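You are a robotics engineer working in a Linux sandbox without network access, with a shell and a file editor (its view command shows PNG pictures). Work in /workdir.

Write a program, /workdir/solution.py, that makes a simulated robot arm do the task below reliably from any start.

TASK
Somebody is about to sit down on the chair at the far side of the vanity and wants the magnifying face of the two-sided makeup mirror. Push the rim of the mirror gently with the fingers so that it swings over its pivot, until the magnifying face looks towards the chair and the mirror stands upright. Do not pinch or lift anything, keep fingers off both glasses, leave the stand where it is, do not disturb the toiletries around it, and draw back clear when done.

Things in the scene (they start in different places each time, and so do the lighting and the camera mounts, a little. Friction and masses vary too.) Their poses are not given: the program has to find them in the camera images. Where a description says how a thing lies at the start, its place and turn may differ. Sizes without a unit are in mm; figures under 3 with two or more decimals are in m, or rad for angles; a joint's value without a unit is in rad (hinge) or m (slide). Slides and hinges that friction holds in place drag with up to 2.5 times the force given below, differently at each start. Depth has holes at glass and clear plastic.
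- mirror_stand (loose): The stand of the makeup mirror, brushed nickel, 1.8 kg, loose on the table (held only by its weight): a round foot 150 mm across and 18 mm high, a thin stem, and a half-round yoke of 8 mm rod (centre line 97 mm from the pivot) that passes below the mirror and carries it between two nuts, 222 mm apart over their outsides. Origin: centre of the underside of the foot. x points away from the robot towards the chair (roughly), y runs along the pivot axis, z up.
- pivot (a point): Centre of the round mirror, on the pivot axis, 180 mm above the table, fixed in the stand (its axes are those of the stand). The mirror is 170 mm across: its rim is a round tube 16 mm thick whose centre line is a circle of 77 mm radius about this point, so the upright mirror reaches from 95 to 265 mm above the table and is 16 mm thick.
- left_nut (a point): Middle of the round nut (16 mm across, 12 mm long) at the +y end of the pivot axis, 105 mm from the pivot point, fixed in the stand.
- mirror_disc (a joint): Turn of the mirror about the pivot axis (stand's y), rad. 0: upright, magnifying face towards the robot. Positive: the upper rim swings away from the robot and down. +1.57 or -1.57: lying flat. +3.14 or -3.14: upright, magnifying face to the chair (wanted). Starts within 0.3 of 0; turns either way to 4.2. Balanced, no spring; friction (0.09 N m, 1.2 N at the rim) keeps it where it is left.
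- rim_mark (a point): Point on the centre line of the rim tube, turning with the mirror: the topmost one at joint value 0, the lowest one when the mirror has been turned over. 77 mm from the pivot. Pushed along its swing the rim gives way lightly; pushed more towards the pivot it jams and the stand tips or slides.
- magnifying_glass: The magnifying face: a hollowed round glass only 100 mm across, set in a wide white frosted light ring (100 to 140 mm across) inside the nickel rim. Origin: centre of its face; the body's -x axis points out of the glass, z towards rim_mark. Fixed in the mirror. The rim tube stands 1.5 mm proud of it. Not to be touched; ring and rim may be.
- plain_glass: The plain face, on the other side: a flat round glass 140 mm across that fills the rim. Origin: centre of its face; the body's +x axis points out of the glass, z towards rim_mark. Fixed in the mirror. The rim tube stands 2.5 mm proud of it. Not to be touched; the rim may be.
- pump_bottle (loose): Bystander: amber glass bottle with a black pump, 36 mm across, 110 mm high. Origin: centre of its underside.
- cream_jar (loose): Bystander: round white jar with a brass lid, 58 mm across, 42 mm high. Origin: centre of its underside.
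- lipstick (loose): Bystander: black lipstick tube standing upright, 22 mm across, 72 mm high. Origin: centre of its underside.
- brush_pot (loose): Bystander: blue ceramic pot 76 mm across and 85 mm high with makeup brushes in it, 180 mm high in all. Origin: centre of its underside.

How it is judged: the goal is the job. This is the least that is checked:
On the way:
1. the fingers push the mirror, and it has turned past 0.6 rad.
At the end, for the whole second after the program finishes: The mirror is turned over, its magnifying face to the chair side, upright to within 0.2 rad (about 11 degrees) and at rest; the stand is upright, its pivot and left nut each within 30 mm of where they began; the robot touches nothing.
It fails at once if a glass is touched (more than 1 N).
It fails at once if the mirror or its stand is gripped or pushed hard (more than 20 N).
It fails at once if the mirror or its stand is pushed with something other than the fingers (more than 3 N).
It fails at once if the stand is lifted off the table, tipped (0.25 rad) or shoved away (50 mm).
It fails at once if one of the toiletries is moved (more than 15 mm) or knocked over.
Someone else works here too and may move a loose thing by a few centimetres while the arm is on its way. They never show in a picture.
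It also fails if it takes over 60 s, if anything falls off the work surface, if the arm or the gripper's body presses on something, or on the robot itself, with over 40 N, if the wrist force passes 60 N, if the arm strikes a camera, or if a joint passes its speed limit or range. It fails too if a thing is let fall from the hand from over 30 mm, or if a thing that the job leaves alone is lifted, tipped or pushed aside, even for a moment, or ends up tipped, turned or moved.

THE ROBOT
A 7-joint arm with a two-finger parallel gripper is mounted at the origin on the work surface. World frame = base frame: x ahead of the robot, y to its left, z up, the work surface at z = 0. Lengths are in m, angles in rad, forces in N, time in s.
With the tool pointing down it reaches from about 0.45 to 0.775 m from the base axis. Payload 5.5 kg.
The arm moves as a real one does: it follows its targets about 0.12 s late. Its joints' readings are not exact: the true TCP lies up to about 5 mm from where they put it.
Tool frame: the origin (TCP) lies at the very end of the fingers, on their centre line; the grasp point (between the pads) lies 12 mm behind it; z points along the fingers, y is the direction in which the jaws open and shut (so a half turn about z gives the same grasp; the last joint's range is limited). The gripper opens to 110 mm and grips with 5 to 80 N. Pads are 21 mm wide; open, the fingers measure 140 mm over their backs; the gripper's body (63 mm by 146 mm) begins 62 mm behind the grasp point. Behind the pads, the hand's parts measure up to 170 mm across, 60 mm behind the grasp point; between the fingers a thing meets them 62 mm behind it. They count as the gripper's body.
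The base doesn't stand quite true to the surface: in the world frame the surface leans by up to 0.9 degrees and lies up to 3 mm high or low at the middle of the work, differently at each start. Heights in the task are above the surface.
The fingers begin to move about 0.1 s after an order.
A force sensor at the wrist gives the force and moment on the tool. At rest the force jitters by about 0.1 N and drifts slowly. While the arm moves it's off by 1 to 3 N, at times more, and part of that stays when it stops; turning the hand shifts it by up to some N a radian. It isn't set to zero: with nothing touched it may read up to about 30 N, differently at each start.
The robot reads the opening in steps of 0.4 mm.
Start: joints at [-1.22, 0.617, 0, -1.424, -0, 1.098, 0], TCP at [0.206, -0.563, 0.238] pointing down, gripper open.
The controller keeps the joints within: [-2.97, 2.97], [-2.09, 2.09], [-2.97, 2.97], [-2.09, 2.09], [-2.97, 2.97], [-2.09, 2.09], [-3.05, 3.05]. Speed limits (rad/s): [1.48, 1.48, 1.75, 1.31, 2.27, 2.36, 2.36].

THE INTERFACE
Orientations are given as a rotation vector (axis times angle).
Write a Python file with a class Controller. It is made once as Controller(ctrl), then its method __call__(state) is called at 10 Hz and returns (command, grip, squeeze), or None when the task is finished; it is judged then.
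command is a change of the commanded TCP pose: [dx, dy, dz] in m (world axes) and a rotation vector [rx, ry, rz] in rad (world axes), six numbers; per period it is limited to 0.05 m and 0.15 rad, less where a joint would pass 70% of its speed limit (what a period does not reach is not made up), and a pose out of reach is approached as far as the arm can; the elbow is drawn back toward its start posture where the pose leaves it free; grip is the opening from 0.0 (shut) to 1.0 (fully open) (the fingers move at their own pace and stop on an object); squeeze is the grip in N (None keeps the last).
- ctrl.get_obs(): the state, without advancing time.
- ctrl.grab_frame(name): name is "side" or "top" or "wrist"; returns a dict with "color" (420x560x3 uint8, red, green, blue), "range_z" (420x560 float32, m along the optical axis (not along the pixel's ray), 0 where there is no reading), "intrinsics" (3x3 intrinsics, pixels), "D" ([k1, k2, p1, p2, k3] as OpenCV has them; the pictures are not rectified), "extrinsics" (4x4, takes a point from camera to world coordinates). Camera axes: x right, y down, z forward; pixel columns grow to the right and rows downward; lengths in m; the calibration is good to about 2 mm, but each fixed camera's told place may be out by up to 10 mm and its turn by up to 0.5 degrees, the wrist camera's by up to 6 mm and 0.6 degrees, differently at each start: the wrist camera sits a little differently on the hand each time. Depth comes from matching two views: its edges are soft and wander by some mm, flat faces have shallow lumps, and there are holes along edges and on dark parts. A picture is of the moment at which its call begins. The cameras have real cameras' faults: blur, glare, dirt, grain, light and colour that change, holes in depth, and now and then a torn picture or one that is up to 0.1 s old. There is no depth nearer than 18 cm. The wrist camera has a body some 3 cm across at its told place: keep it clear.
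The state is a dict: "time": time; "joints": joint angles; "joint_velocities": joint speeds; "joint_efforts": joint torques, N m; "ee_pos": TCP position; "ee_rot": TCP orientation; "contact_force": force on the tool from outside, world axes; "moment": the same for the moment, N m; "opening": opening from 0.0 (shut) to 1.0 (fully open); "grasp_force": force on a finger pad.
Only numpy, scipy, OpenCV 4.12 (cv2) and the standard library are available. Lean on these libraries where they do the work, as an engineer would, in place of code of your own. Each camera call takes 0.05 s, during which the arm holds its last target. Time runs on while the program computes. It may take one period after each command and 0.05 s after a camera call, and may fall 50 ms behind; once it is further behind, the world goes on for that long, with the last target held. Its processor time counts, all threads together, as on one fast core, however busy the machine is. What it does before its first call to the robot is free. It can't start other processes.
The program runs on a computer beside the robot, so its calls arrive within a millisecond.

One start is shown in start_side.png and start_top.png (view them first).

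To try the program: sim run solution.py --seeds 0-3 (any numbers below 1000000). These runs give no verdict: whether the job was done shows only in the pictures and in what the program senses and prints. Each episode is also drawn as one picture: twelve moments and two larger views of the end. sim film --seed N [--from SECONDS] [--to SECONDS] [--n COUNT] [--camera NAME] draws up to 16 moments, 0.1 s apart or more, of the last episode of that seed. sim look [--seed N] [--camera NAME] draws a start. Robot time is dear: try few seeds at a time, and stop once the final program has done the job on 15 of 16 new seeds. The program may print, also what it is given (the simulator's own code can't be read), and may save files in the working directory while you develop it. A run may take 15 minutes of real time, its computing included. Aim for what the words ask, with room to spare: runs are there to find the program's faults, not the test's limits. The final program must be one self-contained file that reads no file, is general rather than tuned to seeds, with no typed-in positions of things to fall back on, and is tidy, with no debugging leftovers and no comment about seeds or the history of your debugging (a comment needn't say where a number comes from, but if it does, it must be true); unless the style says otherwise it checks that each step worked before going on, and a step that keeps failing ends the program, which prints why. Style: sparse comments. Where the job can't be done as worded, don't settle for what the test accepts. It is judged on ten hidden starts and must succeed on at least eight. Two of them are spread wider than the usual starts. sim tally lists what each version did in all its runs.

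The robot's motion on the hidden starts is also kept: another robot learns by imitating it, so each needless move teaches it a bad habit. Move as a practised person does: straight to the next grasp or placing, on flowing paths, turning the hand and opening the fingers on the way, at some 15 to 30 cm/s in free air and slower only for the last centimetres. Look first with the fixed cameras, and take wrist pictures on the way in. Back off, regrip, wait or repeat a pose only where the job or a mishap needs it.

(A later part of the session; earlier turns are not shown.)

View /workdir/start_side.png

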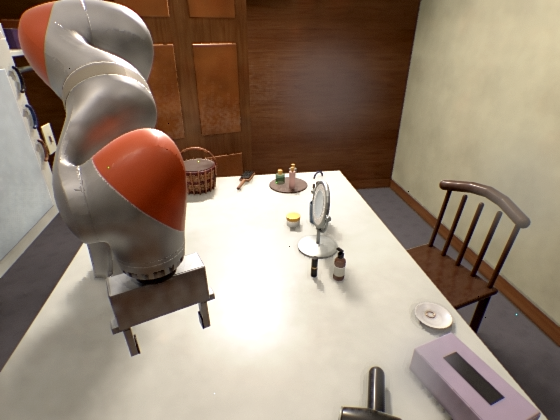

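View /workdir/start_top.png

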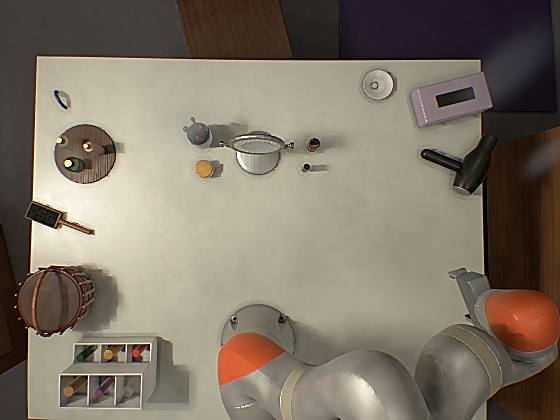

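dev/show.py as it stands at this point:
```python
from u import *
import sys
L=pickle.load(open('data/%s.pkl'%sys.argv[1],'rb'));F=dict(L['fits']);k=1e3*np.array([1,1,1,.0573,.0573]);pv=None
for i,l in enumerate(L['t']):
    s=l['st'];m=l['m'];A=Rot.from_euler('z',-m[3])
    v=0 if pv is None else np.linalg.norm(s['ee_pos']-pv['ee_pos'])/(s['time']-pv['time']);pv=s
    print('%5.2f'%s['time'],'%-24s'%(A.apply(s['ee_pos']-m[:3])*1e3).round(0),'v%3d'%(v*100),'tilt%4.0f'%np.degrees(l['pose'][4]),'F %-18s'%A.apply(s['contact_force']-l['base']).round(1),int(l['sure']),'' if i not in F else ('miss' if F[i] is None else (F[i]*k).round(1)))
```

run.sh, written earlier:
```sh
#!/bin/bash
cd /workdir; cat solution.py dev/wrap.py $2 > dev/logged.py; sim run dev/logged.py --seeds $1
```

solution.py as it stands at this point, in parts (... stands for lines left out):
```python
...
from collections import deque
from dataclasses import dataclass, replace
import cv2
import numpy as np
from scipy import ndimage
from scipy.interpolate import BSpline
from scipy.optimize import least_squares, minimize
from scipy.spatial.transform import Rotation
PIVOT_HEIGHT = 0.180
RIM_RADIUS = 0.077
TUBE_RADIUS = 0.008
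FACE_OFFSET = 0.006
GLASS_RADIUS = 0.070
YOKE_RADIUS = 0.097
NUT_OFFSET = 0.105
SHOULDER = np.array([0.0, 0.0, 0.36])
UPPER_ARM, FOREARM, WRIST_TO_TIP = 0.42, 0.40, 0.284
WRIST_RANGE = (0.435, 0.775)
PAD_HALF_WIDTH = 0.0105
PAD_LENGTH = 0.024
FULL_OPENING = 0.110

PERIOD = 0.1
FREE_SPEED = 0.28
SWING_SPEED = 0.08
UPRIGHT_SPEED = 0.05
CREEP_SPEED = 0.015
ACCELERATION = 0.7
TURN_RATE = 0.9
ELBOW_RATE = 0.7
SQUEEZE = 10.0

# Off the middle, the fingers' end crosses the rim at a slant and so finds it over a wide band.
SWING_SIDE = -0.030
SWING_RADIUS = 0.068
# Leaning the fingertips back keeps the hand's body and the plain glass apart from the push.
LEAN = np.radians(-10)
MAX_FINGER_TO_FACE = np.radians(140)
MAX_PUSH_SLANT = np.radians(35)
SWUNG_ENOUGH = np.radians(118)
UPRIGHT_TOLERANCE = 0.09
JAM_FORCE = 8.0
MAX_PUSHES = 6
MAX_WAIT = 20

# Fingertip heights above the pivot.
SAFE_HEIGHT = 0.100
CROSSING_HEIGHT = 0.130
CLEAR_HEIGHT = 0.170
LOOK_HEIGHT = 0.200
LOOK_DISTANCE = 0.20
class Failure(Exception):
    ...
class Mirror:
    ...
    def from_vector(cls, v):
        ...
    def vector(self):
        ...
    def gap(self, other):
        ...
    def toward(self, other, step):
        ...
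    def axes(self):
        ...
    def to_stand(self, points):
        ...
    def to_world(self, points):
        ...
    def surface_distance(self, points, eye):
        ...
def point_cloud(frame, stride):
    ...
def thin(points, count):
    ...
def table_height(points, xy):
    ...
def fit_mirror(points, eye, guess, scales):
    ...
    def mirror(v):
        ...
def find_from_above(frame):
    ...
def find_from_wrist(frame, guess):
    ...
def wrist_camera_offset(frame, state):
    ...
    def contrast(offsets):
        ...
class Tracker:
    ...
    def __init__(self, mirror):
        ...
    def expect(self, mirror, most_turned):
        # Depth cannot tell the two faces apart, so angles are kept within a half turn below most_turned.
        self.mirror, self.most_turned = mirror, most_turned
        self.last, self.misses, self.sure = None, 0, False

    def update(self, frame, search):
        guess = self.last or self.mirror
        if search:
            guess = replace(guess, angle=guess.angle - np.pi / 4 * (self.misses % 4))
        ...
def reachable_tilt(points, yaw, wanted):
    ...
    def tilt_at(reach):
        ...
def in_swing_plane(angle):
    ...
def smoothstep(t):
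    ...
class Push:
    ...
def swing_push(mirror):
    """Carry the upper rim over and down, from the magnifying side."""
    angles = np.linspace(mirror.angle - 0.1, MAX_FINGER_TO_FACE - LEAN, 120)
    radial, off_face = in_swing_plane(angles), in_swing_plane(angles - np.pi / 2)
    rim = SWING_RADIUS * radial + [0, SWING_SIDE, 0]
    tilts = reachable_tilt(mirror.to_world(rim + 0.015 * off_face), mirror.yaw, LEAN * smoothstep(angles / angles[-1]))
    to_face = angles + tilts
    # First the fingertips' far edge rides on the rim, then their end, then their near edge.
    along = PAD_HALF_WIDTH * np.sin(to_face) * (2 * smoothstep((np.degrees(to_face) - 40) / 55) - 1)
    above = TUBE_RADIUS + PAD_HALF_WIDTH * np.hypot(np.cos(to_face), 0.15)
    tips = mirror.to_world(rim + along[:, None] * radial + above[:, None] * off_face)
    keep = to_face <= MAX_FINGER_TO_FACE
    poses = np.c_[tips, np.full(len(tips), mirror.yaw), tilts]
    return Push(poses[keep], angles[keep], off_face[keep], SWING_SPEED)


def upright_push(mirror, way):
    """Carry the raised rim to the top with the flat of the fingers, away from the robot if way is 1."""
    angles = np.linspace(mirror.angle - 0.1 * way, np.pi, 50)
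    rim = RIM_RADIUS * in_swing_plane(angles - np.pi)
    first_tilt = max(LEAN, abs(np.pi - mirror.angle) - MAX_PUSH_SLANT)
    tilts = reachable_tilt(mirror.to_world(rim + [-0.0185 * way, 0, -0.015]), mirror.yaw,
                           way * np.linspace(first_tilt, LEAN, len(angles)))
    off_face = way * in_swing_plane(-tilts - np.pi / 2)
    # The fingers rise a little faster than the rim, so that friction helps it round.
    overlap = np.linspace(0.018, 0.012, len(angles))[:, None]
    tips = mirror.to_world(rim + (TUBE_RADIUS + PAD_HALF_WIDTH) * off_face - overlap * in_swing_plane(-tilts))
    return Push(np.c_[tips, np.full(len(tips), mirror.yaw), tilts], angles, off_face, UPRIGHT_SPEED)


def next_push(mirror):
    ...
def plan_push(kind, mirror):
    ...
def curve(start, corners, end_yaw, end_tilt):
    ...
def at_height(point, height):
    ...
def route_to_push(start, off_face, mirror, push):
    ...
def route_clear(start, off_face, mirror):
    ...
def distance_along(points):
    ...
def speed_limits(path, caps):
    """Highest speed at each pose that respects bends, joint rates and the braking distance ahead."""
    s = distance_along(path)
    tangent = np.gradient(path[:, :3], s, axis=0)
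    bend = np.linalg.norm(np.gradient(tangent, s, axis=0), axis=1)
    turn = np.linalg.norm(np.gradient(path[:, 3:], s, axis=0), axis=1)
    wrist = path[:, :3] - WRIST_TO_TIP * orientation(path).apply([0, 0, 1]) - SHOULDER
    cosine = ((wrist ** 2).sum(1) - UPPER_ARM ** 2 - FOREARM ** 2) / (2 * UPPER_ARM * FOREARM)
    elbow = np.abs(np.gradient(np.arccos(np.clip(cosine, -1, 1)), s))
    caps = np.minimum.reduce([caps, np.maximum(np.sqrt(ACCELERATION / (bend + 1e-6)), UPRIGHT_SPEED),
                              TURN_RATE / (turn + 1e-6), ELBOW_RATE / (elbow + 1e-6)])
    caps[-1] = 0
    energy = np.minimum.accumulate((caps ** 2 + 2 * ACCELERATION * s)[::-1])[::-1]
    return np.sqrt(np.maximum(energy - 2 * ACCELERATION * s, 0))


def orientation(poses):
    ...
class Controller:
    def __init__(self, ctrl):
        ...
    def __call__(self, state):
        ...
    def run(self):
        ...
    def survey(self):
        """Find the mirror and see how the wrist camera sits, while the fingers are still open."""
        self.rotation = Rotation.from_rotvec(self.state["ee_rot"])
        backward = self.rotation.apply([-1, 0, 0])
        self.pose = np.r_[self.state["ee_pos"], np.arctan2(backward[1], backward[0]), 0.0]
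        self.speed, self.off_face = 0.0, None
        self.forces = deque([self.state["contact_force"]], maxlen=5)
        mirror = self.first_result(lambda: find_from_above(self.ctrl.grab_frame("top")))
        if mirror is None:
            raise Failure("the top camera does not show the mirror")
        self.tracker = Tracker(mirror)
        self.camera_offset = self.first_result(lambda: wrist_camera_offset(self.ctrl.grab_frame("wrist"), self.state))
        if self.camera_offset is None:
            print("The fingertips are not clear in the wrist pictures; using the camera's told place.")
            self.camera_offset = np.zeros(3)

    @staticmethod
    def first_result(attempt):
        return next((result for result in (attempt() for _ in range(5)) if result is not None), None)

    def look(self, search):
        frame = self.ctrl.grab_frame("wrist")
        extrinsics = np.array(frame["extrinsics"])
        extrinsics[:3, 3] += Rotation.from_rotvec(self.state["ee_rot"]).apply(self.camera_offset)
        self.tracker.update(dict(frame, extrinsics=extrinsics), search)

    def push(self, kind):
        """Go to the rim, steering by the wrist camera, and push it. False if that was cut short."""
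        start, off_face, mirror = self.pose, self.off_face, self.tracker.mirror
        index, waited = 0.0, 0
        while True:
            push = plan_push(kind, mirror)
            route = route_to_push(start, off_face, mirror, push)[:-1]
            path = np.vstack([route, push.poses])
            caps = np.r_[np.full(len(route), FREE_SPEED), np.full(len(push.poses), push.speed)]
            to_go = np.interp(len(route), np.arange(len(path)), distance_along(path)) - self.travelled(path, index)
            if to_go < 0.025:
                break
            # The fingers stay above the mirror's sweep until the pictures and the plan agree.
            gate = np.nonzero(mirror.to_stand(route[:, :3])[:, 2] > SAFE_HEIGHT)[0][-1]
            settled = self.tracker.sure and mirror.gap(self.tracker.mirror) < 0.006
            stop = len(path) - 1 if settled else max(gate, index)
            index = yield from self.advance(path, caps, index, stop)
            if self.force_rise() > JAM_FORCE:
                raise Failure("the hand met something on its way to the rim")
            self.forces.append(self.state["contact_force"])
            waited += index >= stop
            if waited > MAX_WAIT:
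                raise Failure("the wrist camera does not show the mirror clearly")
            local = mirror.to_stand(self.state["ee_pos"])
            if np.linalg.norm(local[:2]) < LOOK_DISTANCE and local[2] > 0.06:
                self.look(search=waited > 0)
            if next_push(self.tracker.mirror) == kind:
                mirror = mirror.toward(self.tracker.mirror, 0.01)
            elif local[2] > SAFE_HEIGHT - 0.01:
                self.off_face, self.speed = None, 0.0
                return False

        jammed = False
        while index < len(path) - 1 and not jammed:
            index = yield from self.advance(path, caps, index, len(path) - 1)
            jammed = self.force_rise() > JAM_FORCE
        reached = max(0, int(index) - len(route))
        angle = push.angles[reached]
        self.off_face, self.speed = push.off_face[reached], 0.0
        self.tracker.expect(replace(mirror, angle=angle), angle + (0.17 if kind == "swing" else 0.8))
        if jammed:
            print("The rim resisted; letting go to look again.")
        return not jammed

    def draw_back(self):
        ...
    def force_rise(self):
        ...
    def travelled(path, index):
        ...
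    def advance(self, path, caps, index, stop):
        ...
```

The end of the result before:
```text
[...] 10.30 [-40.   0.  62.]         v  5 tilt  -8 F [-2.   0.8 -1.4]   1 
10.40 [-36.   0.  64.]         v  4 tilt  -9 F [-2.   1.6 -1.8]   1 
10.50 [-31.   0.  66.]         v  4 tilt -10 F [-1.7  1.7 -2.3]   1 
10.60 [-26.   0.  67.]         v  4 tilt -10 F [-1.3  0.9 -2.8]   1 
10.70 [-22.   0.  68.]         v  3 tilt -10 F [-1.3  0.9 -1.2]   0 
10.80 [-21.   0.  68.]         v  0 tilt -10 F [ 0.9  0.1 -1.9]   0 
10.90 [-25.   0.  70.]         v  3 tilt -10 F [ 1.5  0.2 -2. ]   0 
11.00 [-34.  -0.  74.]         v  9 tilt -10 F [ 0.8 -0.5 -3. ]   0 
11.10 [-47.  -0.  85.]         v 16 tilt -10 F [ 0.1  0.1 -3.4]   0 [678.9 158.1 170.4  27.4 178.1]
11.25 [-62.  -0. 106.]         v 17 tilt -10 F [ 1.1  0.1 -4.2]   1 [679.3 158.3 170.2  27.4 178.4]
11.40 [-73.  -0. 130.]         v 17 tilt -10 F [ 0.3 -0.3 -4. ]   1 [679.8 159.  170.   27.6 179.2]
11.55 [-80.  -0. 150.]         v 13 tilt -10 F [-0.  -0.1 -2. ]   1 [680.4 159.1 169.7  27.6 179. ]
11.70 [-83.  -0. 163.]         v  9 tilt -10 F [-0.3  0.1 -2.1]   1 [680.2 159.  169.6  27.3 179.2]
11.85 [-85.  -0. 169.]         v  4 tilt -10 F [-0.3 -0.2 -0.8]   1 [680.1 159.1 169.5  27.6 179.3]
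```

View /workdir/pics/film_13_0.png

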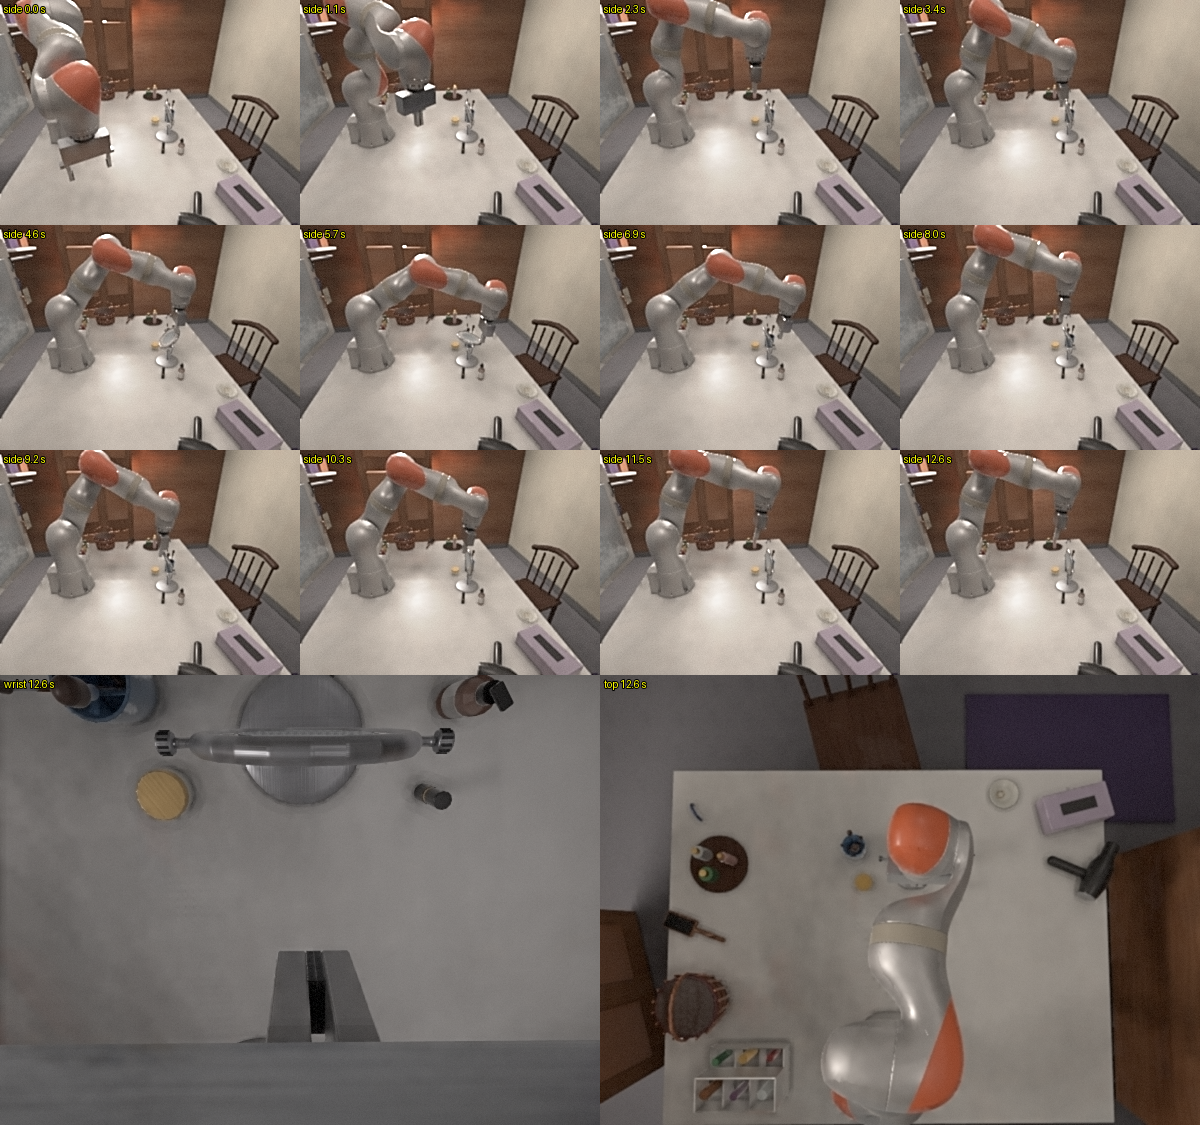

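```bash
cd /workdir; python3 - <<'E'
s=open('solution.py').read()
def rep(a,b):
    global s
    assert s.count(a)==1,a
    s=s.replace(a,b)
rep("SWING_SIDE = -0.030","SWING_SIDE = -0.020")
rep("SWING_RADIUS = 0.068","SWING_RADIUS = 0.072")
rep("(np.degrees(to_face) - 40) / 55","(np.degrees(to_face) - 58) / 44")
rep("angles = np.linspace(mirror.angle - 0.1 * way, np.pi, 50)","angles = np.linspace(mirror.angle - 0.1 * way, np.pi + 0.02 * way, 50)")
rep("    overlap = np.linspace(0.018, 0.012, len(angles))[:, None]\n","    overlap = np.polyval([0.008, 0.011, 0.009], way * (np.pi - angles))[:, None]\n")
rep("ACCELERATION = 0.7\n","ACCELERATION = 0.7\nBEND_ACCELERATION = 1.1\n")
rep("np.sqrt(ACCELERATION / (bend","np.sqrt(BEND_ACCELERATION / (bend")
rep("ELBOW_RATE = 0.7","ELBOW_RATE = 0.8")
rep("JAM_FORCE = 8.0","JAM_FORCE = 9.0\nBUMP_FORCE = 12.0")
rep("""            if self.force_rise() > JAM_FORCE:
                raise""","""            if self.force_rise() > BUMP_FORCE:
                raise""")
rep("""    def look(self, search):
""","""    def look(self, search):
        \"\"\"Take a wrist picture: every period while in doubt, every other one after that.\"\"\"
        self.looked = not (self.looked and self.tracker.steady)
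        if not self.looked:
            return
""")
rep("self.speed, self.off_face = 0.0, None\n","self.speed, self.off_face, self.looked = 0.0, None, False\n")
rep("""        self.last, self.misses, self.sure = None, 0, False
""","""        self.last, self.misses, self.sure = None, 0, False

    @property
    def steady(self):
        return self.sure and not self.misses and self.last.gap(self.mirror) < 0.002
""")
open('solution.py','w').write(s)
E
python3 dev/t2.py | grep -E "swing|p1|p2"; dev/run.sh 1-8
```

```text
(0.6, 0, 0, 0) swing end 150.0
  p1 len 0.21 T 2.6 D 0.601-0.727 tilt  -0 -10.. -0 -10 rim 0.1 (max 1.7, mid 0.1) mag 10.9 plain 13.8 body 30.4
  p2 len 0.05 T 1.1 D 0.579-0.654 tilt  -5 -10.. -5 -10 rim 0.0 (max 0.8, mid 0.0) mag 25.1 plain 3.8 body 40.4
(0.42, 0.0, -0.45, -0.3) swing end 150.0
  p1 len 0.23 T 2.9 D 0.432-0.532 tilt  -7 -10.. -0 -10 rim -2.3 (max 1.7, mid 0.1) mag 10.9 plain 13.8 body 30.4
  p2 len 0.05 T 1.1 D 0.432-0.480 tilt -11 -11.. -7 -10 rim 0.0 (max 0.8, mid 0.0) mag 25.1 plain 3.8 body 39.8
(0.42, 0.2, 0.45, 0.3) swing end 150.0
  p1 len 0.18 T 2.3 D 0.495-0.593 tilt  -0 -10.. -0 -10 rim 0.1 (max 1.7, mid 0.1) mag 10.9 plain 13.8 body 30.4
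  p2 len 0.05 T 1.1 D 0.450-0.525 tilt  -5 -10.. -5 -10 rim 0.0 (max 0.8, mid 0.0) mag 25.1 plain 3.8 body 40.4
(0.73, 0.2, 0.45, 0.3) swing end 129.0
  p1 len 0.16 T 2.0 D 0.768-0.785 tilt   1   1.. 13  11 rim 0.1 (max 1.7, mid 0.2) mag 10.9 plain 13.8 body 30.5
  p2 len 0.09 T 1.8 D 0.616-0.776 tilt  16  -6.. 16  -3 rim 0.0 (max 0.8, mid 0.0) mag 23.8 plain 2.8 body 31.7
(0.73, -0.15, 0.4, -0.3) swing end 130.0
  p1 len 0.20 T 2.6 D 0.739-0.783 tilt  -0  -0.. 12   9 rim -1.6 (max 1.7, mid 0.1) mag 10.9 plain 13.8 body 31.6
  p2 len 0.09 T 1.7 D 0.637-0.776 tilt  15  -8.. 15  -6 rim 0.0 (max 0.7, mid 0.0) mag 24.4 plain 3.3 body 32.0
(0.5, -0.2, -0.5, -0.3) swing end 150.0
  p1 len 0.23 T 2.9 D 0.518-0.663 tilt  -0 -10.. -0 -10 rim -1.6 (max 1.7, mid 0.1) mag 10.9 plain 13.8 body 30.4
  p2 len 0.05 T 1.1 D 0.520-0.595 tilt  -5 -10.. -5 -10 rim 0.0 (max 0.8, mid 0.0) mag 25.1 plain 3.8 body 40.4
seed 1: ran (12.45 s)
  peaks (forces smoothed over 0.04 s; joint_speed as a share of its limit): {'wrist_N': 4.06, 'joint_speed': 0.58}
  printed:
    Mirror turned over, +0.6 degrees from upright.
    r_671_176 off [-2.9 -4.4  2.6] maxrise 6.9 fits ooooooooooooooo
    top  [671.5 176.7 172.   22.6   8.5]
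    pre  [678.4 159.7 169.5  25.2   8.8]
    end  [677.7 159.3 169.7  25.4 180.6]
seed 2: ran (11.8 s)
  peaks (forces smoothed over 0.04 s; joint_speed as a share of its limit): {'wrist_N': 4.23, 'joint_speed': 0.6}
  printed:
    Mirror turned over, -1.8 degrees from upright.
    r_519_64 off [-4.9  0.4  0.8] maxrise 4.3 fits oooooooooooooo
    top  [520.   64.4 186.3  -9.5  -0.9]
    pre  [505.9  55.4 178.6  -9.3  -5.2]
    end  [505.1  54.4 179.   -9.4 178.2]
seed 3: ran (12.0 s)
  peaks (forces smoothed over 0.04 s; joint_speed as a share of its limit): {'wrist_N': 5.73, 'joint_speed': 0.6}
  printed:
    Mirror turned over, -1.5 degrees from upright.
    r_626_-38 off [-0.2 -0.2  4.3] maxrise 5.9 fits oooooooooooooo
    top  [626.1 -38.9 189.9   7.3 -17.2]
    pre  [626.7 -34.  177.4   4.9 -17.9]
    end  [627.1 -34.2 177.6   5.  178.5]
seed 4: ran (11.6 s)
  peaks (forces smoothed over 0.04 s; joint_speed as a share of its limit): {'wrist_N': 4.38, 'joint_speed': 0.6}
  printed:
    Mirror turned over, -1.0 degrees from upright.
    r_591_-8 off [ 0.6 -0.3 -2.8] maxrise 4.8 fits oooooooooooooo
    top  [591.2  -8.9 180.  -19.2   8.9]
    pre  [596.8   5.8 178.9 -19.1   7.5]
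    end  [596.4   6.  179.  -19.1 179.1]
seed 5: ran (12.2 s)
  peaks (forces smoothed over 0.04 s; joint_speed as a share of its limit): {'wrist_N': 3.97, 'joint_speed': 0.6}
  printed:
    Mirror turned over, +0.3 degrees from upright.
    r_630_151 off [ 3.4  1.  -0.8] maxrise 3.6 fits oooooooooooooo
    top  [630.2 151.4 175.5 -14.    3.8]
    pre  [626.4 157.6 177.  -15.5   2.1]
    end  [625.2 157.3 177.3 -15.2 180.3]
seed 6: ran (11.5 s)
  peaks (forces smoothed over 0.04 s; joint_speed as a share of its limit): {'wrist_N': 4.89, 'joint_speed': 0.56}
  printed:
    Mirror turned over, -0.5 degrees from upright.
    r_623_-35 off [-0.9  1.4  5.7] maxrise 4.7 fits oooo.ooooooooo
    top  [623.  -35.1 178.3 -17.8   5.3]
    pre  [626.7 -20.6 176.1 -22.5   4.9]
    end  [629.8 -25.  176.2 -19.9 179.5]
seed 7: ran (11.9 s)
  peaks (forces smoothed over 0.04 s; joint_speed as a share of its limit): {'wrist_N': 3.9, 'joint_speed': 0.5}
  printed:
    Mirror turned over, -0.5 degrees from upright.
    r_459_94 off [-0.7 -2.   3.1] maxrise 5.0 fits oooooooooooooo
    top  [459.8  94.5 181.7 -12.9 -11.5]
    pre  [459.1  91.6 178.6 -11.2  -9.5]
    end  [458.8  91.4 178.8 -11.3 179.5]
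seed 8: ran (11.4 s)
  peaks (forces smoothed over 0.04 s; joint_speed as a share of its limit): {'wrist_N': 4.18, 'joint_speed': 0.53}
  printed:
    Mirror turned over, -2.5 degrees from upright.
    r_436_22 off [-2.2 -2.6  2.4] maxrise 4.9 fits oooooooooooooo
    top  [436.3  22.8 186.4   2.6  15.3]
    pre  [433.4  30.8 180.3   1.8  14.6]
    end  [432.1  29.2 180.6   1.8 177.5]
seed 1 drawn, picture: /workdir/pics/film_21_1.png
seed 2 drawn, picture: /workdir/pics/film_21_2.png
seed 3 drawn, picture: /workdir/pics/film_21_3.png
seed 4 drawn, picture: /workdir/pics/film_21_4.png
seed 5 drawn, picture: /workdir/pics/film_21_5.png
seed 6 drawn, picture: /workdir/pics/film_21_6.png
seed 7 drawn, picture: /workdir/pics/film_21_7.png
seed 8 drawn, picture: /workdir/pics/film_21_8.png
8 run
```

```bash
cd /workdir; python3 dev/show.py r_623_-35 | tail -n +17; python3 dev/show.py r_671_176 | tail -n +27
```

```bash
cd /workdir; sim film --seed 6 --from 3.2 --to 9.8 --n 16 --camera wrist
```

```text
 1.70 [-139. -309.  186.]      v 28 tilt   0 F [-0.1  0.2 -0.2]   0 
 1.80 [-131. -282.  189.]      v 27 tilt   0 F [0.5 0.7 0. ]      0 
 1.90 [-123. -255.  191.]      v 27 tilt   0 F [ 0.   0.2 -0.2]   0 
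 2.00 [-115. -229.  192.]      v 27 tilt   0 F [0.8 0.1 0. ]      0 
 2.10 [-107. -202.  192.]      v 27 tilt   0 F [-0.1  0.1  0. ]   0 
 2.20 [ -99. -175.  191.]      v 27 tilt   0 F [ 0.  -0.1 -0.9]   0 
 2.30 [ -92. -148.  189.]      v 27 tilt   0 F [-0.   0.5  0.4]   0 [627.6 -20.4 176.3 -22.8   4.8]
 2.45 [ -71. -139.  187.]      v 21 tilt   0 F [-0.6 -2.3  0.6]   1 [627.4 -20.7 176.4 -22.7   4.9]
 2.60 [ -65. -110.  182.]      v 20 tilt   0 F [ 0.6 -4.5  1.2]   1 
 2.70 [-62. -80. 174.]         v 30 tilt   0 F [0.  0.3 0.3]      1 [627.  -20.7 176.1 -22.4   4.8]
 2.85 [-59. -46. 159.]         v 24 tilt   0 F [-0.1  0.2  0.8]   1 
 2.95 [-56. -33. 144.]         v 20 tilt   0 F [-0.2  0.6 -0.1]   1 [626.4 -20.5 176.  -22.5   5. ]
 3.10 [-54. -24. 118.]         v 18 tilt   0 F [-0.2  0.5  0.9]   1 
 3.20 [-50. -21.  99.]         v 19 tilt   0 F [-0.9  0.4 -1.3]   1 miss
 3.35 [-38. -20.  81.]         v 14 tilt  -0 F [-1.1 -0.2 -1. ]   1 
 3.45 [-27. -20.  75.]         v 12 tilt  -0 F [ 0.9 -0.8 -1.4]   1 
 3.55 [-18. -20.  73.]         v  9 tilt  -0 F [ 1.  -1.4 -1.8]   1 
 3.65 [ -9. -20.  72.]         v  8 tilt  -1 F [-3.7 -1.8  2. ]   1 
 3.75 [ -1. -20.  72.]         v  8 tilt  -1 F [-1.5 -1.5  0.1]   1 
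 3.85 [  7. -20.  70.]         v  7 tilt  -1 F [-2.9 -0.4 -0.1]   1 
 3.95 [ 14. -20.  68.]         v  7 tilt  -2 F [-2.  -0.1  0.5]   1 
 4.05 [ 22. -20.  65.]         v  7 tilt  -2 F [-2.2 -0.3  1.1]   1 
 4.15 [ 29. -20.  61.]         v  7 tilt  -3 F [-2.3 -0.4  0.7]   1 
 4.25 [ 35. -20.  56.]         v  7 tilt  -3 F [-2.1  0.1  0.8]   1 
 4.35 [ 41. -20.  51.]         v  7 tilt  -4 F [-2.8  0.5  0.8]   1 
 4.45 [ 46. -20.  45.]         v  7 tilt  -5 F [-3.5  0.6  0. ]   1 
 4.55 [ 51. -20.  39.]         v  7 tilt  -5 F [-4.1  0.1  0.5]   1 
 4.65 [ 56. -20.  33.]         v  7 tilt  -6 F [-3.8  0.1  1. ]   1 
 4.75 [ 62. -20.  27.]         v  8 tilt  -6 F [-3.6 -0.3  1.5]   1 
 4.85 [ 67. -20.  21.]         v  7 tilt  -7 F [-2.6 -0.5  1.6]   1 
 4.95 [ 72. -20.  14.]         v  7 tilt  -7 F [-2.1 -0.7  1.9]   1 
 5.05 [ 76. -20.   7.]         v  7 tilt  -8 F [-1.7 -1.   2.1]   1 
 5.15 [ 79. -20.   0.]         v  7 tilt  -8 F [-1.3 -0.5  2.1]   1 
 5.25 [ 81. -20.  -8.]         v  7 tilt  -9 F [-1.9 -0.8  2.7]   1 
 5.35 [ 81. -20. -15.]         v  7 tilt  -9 F [-1.7 -0.6  3. ]   1 
 5.45 [ 79. -20. -23.]         v  7 tilt  -9 F [-1.1 -1.   3.7]   1 
 5.55 [ 76. -20. -31.]         v  7 tilt -10 F [-0.2 -1.5  4.3]   1 
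 5.65 [ 73. -20. -38.]         v  7 tilt -10 F [-0.1 -1.2  3.7]   1 
 5.75 [ 69. -20. -44.]         v  7 tilt -10 F [ 0.3 -1.4  3.4]   1 
 5.85 [ 64. -20. -51.]         v  7 tilt -10 F [ 1.4 -1.8  2.9]   1 
 5.95 [ 58. -20. -56.]         v  7 tilt -10 F [ 1.5 -1.   2.2]   1 
 6.05 [ 55. -20. -59.]         v  4 tilt -10 F [ 1.2 -1.1  2.3]   0 
 6.15 [ 54. -20. -59.]         v  0 tilt -10 F [ 1.5 -0.9 -0.6]   0 
 6.25 [ 55. -20. -56.]         v  3 tilt -10 F [-0.2 -0.6 -1. ]   0 
 6.35 [ 58. -20. -46.]         v 10 tilt -10 F [ 0.  -0.1 -1.1]   0 
 6.45 [ 60. -20. -29.]         v 16 tilt  -9 F [ 0.7 -0.5 -1.3]   0 
 6.55 [ 61. -20.  -6.]         v 23 tilt  -9 F [ 0.6 -0.3  0.1]   0 
 6.65 [ 58. -19.  20.]         v 26 tilt  -8 F [ 0.1 -0.2  0. ]   0 
 6.75 [ 52. -19.  47.]         v 27 tilt  -7 F [0.6 0.9 0.4]      0 
 6.85 [ 41. -18.  73.]         v 27 tilt  -7 F [0.3 0.3 1.8]      0 [629.4 -24.2 176.9 -20.  155. ]
 7.00 [ 19. -14.  98.]         v 21 tilt -10 F [ 0.6 -0.8  0. ]   1 [629.2 -24.5 176.6 -20.  155. ]
 7.15 [ -2. -11. 114.]         v 17 tilt -10 F [-0.6 -0.2  0.7]   1 
 7.25 [-19. -10. 120.]         v 18 tilt -10 F [ 0.6 -0.4  0.1]   1 [629.1 -24.5 176.5 -20.1 155.2]
 7.40 [-43.  -7. 122.]         v 15 tilt -10 F [0.5 0.2 1.4]      1 
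 7.50 [-60.  -5. 117.]         v 17 tilt -10 F [-1.2 -0.3  0.7]   1 [629.2 -24.6 176.3 -20.1 155. ]
 7.65 [-78.  -2. 102.]         v 15 tilt -10 F [-0.5  0.4  0.9]   1 
 7.75 [-84.  -1.  87.]         v 16 tilt  -9 F [-1.7  0.4 -0.7]   1 [628.2 -24.6 176.3 -20.2 153.4]
 7.90 [-82.  -0.  68.]         v 12 tilt  -9 F [-1.2 -0.4 -0.1]   1 
 8.00 [-74.   0.  58.]         v 12 tilt  -9 F [-0.2 -0.4 -2.6]   1 
 8.10 [-66.  -0.  54.]         v  9 tilt  -9 F [ 0.6 -0.7 -2.1]   1 
 8.20 [-60.  -0.  54.]         v  5 tilt  -9 F [ 0.3 -0.4 -1.5]   1 
 8.30 [-55.  -0.  56.]         v  5 tilt  -9 F [-0.1 -0.3 -1.7]   1 
 8.40 [-51.  -0.  59.]         v  5 tilt -10 F [-3.5 -0.2 -2.5]   1 
 8.50 [-47.   0.  62.]         v  4 tilt -10 F [-2.4  0.1 -2.7]   1 
 8.60 [-43.   0.  64.]         v  4 tilt -10 F [-2.6  0.1 -2.5]   1 
 8.70 [-38.  -0.  66.]         v  5 tilt -10 F [-2.2  0.  -2.1]   1 
 8.80 [-33.   0.  68.]         v  4 tilt -10 F [-2.5  0.  -2.8]   1 
 8.90 [-29.  -0.  69.]         v  5 tilt -10 F [-2.5 -0.2 -2.6]   1 
 9.00 [-24.   0.  70.]         v  4 tilt -10 F [-2.4  0.6 -2.3]   1 
 9.10 [-20.   0.  71.]         v  3 tilt -10 F [-1.7  0.3 -2.6]   0 
 9.20 [-19.   0.  71.]         v  0 tilt -10 F [ 0.9 -0.5 -1.3]   0 
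 9.30 [-23.  -0.  73.]         v  3 tilt -10 F [ 1.8 -0.3 -1.6]   0 
 9.40 [-32.   0.  77.]         v 10 tilt -10 F [ 1.6  0.1 -2.8]   0 
 9.50 [-45.   0.  88.]         v 16 tilt -10 F [ 0.3 -0.4 -3.4]   0 [628.7 -24.3 176.5 -20.  178.6]
 9.65 [-60.   0. 109.]         v 17 tilt -10 F [ 0.8  0.2 -4. ]   1 [628.6 -24.9 176.5 -20.  178.6]
 9.80 [-71.   0. 132.]         v 16 tilt -10 F [ 0.5 -0.1 -2.1]   1 
 9.90 [-77.   0. 148.]         v 16 tilt -10 F [-0.6  0.7 -0.2]   1 [629.8 -25.1 176.3 -19.9 179.4]
10.05 [-81.   0. 163.]         v 10 tilt -10 F [-0.   0.1 -0.5]   1 
10.15 [-83.   0. 168.]         v  5 tilt -10 F [ 0.1 -0.2  0.1]   1 [629.8 -25.  176.1 -19.9 179.5]
 2.70 [-211. -138.  191.]      v 27 tilt  -0 F [-0.5 -0.5  0.3]   0 
 2.80 [-188. -122.  189.]      v 27 tilt  -0 F [-0.2  0.1  0.3]   0 
 2.90 [-166. -105.  187.]      v 27 tilt  -0 F [-0.2  0.2 -0.2]   0 [679.2 161.7 169.1  25.4   9.6]
 3.05 [-144.  -62.  186.]      v 21 tilt  -0 F [-1.7 -1.6 -0.4]   1 [678.7 161.4 168.8  25.4   8.9]
 3.20 [-120.  -48.  181.]      v 18 tilt  -0 F [-0.8  0.4  0. ]   1 
 3.30 [-100.  -42.  174.]      v 22 tilt  -0 F [0.1 0.3 0.1]      1 [679.1 159.8 168.9  25.5   8.7]
 3.45 [-75. -35. 160.]         v 19 tilt  -0 F [ 0.4 -0.4  1.6]   1 
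 3.55 [-63. -28. 145.]         v 19 tilt  -0 F [1.7 1.1 0.6]      1 [678.6 159.8 169.3  25.2   8.7]
 3.70 [-53. -23. 120.]         v 18 tilt  -0 F [0.  0.  0.7]      1 
 3.80 [-47. -21. 100.]         v 20 tilt  -0 F [-0.2 -0.  -2. ]   1 [678.2 159.5 169.7  25.3   9. ]
 3.95 [-34. -20.  81.]         v 15 tilt  -0 F [-1.9  0.2 -2.7]   1 
 4.05 [-23. -20.  76.]         v 12 tilt  -0 F [ 0.9  0.5 -2.1]   1 
 4.15 [-13. -20.  73.]         v 10 tilt  -0 F [ 0.7 -0.1 -1.4]   1 
 4.25 [ -5. -20.  72.]         v  8 tilt  -1 F [-6.9  0.2  0.4]   1 
 4.35 [  3. -20.  71.]         v  8 tilt  -1 F [-2.1  0.2  0.4]   1 
 4.45 [ 11. -20.  69.]         v  8 tilt  -2 F [-2.1  0.3  0.5]   1 
 4.55 [ 18. -20.  66.]         v  7 tilt  -2 F [-1.8  1.2 -0.8]   1 
 4.65 [ 26. -20.  63.]         v  7 tilt  -3 F [-2.5  0.5 -0.8]   1 
 4.75 [ 32. -20.  58.]         v  7 tilt  -2 F [-2.6  1.3 -0.7]   1 
 4.85 [ 38. -20.  53.]         v  7 tilt  -1 F [-2.1  0.5 -0.3]   1 
 4.95 [ 44. -20.  48.]         v  8 tilt  -0 F [-4.   0.4 -1.3]   1 
 5.05 [ 49. -20.  42.]         v  7 tilt   0 F [-3.8  0.7 -0.4]   1 
 5.15 [ 55. -20.  36.]         v  7 tilt   0 F [-3.1  0.1  0.4]   1 
 5.25 [ 61. -20.  31.]         v  8 tilt   1 F [-2.4  0.4 -0.3]   1 
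 5.35 [ 67. -20.  25.]         v  8 tilt   1 F [-1.7 -0.5  0.8]   1 
 5.45 [ 72. -20.  20.]         v  7 tilt   1 F [-1.4 -0.1  0.8]   1 
 5.55 [ 77. -20.  13.]         v  7 tilt   1 F [-1.4 -0.2  1.5]   1 
 5.65 [ 80. -20.   6.]         v  7 tilt   1 F [-1.2  0.1  0.9]   1 
 5.75 [ 82. -20.  -2.]         v  7 tilt   0 F [-0.7  0.5  1.4]   1 
 5.85 [ 82. -20. -10.]         v  7 tilt  -0 F [-1.2  0.1  1.6]   1 
 5.95 [ 80. -20. -17.]         v  7 tilt  -1 F [-1.2  0.5  1.1]   1 
 6.05 [ 78. -20. -25.]         v  7 tilt  -2 F [-0.1 -0.3  2.1]   1 
 6.15 [ 75. -20. -32.]         v  7 tilt  -3 F [0.2 0.3 1.7]      1 
 6.25 [ 71. -20. -39.]         v  8 tilt  -4 F [0.7 0.5 1.9]      1 
 6.35 [ 67. -20. -46.]         v  7 tilt  -4 F [ 0.6 -0.   1. ]   1 
 6.45 [ 62. -20. -51.]         v  6 tilt  -4 F [ 1.3 -0.2  0.1]   0 
 6.55 [ 61. -20. -53.]         v  2 tilt  -3 F [ 1.6  0.1 -0.8]   0 
 6.65 [ 61. -20. -49.]         v  3 tilt  -2 F [ 0.   0.  -1.9]   0 
 6.75 [ 63. -20. -40.]         v  9 tilt  -1 F [ 0.5 -0.1 -0.8]   0 
 6.85 [ 66. -20. -23.]         v 16 tilt  -1 F [ 0.2  0.5 -0.7]   0 
 6.95 [ 66. -20.   0.]         v 23 tilt  -2 F [-0.7  0.4  0.8]   0 
 7.05 [ 63. -19.  27.]         v 26 tilt  -3 F [ 0.9 -0.4  1. ]   0 
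 7.15 [ 56. -19.  53.]         v 27 tilt  -2 F [0.6 0.7 1.1]      0 
 7.25 [ 45. -18.  77.]         v 25 tilt  -2 F [ 0.2 -0.4  1.5]   0 [677.4 159.6 170.6  25.2 145.7]
 7.40 [ 32. -17.  97.]         v 17 tilt  -2 F [ 0.3 -0.2  0. ]   1 [677.4 159.6 170.3  25.2 145.6]
 7.55 [ 17. -15. 108.]         v 12 tilt  -2 F [-0.3 -0.4 -0.2]   1 
 7.65 [  5. -13. 115.]         v 14 tilt  -2 F [-0.3 -0.3  0.1]   1 [677.5 159.1 170.   25.2 145.6]
 7.80 [-12. -11. 121.]         v 12 tilt  -1 F [0.1 0.1 0.4]      1 
 7.90 [-25. -10. 123.]         v 13 tilt  -1 F [-0.3  0.2  0.1]   1 [677.6 159.7 169.9  25.  146. ]
 8.05 [-43.  -8. 122.]         v 12 tilt  -1 F [ 0.4  0.8 -0.1]   1 
 8.15 [-57.  -6. 118.]         v 14 tilt  -1 F [-0.1 -0.3  0.4]   1 [678.  159.7 169.8  25.1 146. ]
 8.30 [-75.  -4. 108.]         v 13 tilt  -1 F [0.1 0.4 1.8]      1 
 8.40 [-86.  -2.  94.]         v 17 tilt  -1 F [-1.  -0.1  0.8]   1 [678.3 159.6 169.8  25.1 145.4]
 8.55 [-94.  -0.  71.]         v 15 tilt  -1 F [-1.8  0.8  0. ]   1 
 8.65 [-90.  -0.  56.]         v 15 tilt  -1 F [-1.6  0.2 -2.7]   1 
 8.75 [-80.  -0.  45.]         v 14 tilt  -1 F [ 0.5  0.  -3.2]   1 
 8.85 [-72.  -0.  41.]         v  9 tilt  -2 F [ 1.  -0.2 -3. ]   1 
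 8.95 [-67.   0.  42.]         v  5 tilt  -3 F [ 0.3  0.2 -2.5]   1 
 9.05 [-63.  -0.  45.]         v  4 tilt  -3 F [ 0.7 -0.1 -2. ]   1 
 9.15 [-60.  -0.  49.]         v  4 tilt  -4 F [-1.1 -0.1 -2.8]   1 
 9.25 [-56.  -0.  52.]         v  4 tilt  -5 F [-0.9  0.1 -3.1]   1 
 9.35 [-52.  -0.  56.]         v  5 tilt  -6 F [-1.6 -0.1 -3. ]   1 
 9.45 [-48.  -0.  59.]         v  4 tilt  -6 F [-1.4  0.3 -3.1]   1 
 9.55 [-44.  -0.  61.]         v  5 tilt  -7 F [-1.   0.4 -3. ]   1 
 9.65 [-40.  -0.  64.]         v  4 tilt  -8 F [-1.4 -0.2 -3.1]   1 
 9.75 [-35.  -0.  66.]         v  5 tilt  -9 F [-1.6  0.3 -2.6]   1 
 9.85 [-31.  -0.  68.]         v  4 tilt -10 F [-1.7  0.2 -3. ]   1 
 9.95 [-26.  -0.  70.]         v  5 tilt -10 F [-1.7  0.2 -3.4]   1 
10.05 [-22.  -0.  71.]         v  4 tilt -10 F [-0.4  0.1 -2.8]   0 
10.15 [-20.   0.  71.]         v  1 tilt -10 F [ 0.6 -0.1 -2.6]   0 
10.25 [-23.  -0.  73.]         v  3 tilt -10 F [ 1.8 -0.  -2.3]   0 
10.35 [-32.   0.  77.]         v  9 tilt -10 F [ 1.5 -0.4 -2.9]   0 
10.45 [-45.  -0.  88.]         v 16 tilt -10 F [ 0.9  0.1 -2.9]   0 [676.2 158.7 170.4  25.4 179.5]
10.60 [-59.   0. 109.]         v 17 tilt -10 F [ 1.8 -0.2 -4.9]   1 [676.7 158.8 170.2  25.4 179.8]
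10.75 [-69.   0. 132.]         v 16 tilt -10 F [ 0.6  0.3 -3.9]   1 
10.85 [-75.   1. 148.]         v 16 tilt -10 F [-0.2  0.9 -0.7]   1 [677.4 159.3 169.9  25.5 180.7]
11.00 [-79.   1. 163.]         v 10 tilt -10 F [ 0.2 -0.3 -1.7]   1 
11.10 [-81.   1. 168.]         v  4 tilt -10 F [ 0.1  0.1 -1. ]   1 [678.  159.3 169.6  25.3 180.5]
```

```text
picture: /workdir/pics/part_0_6.png
```

View /workdir/pics/part_0_6.png

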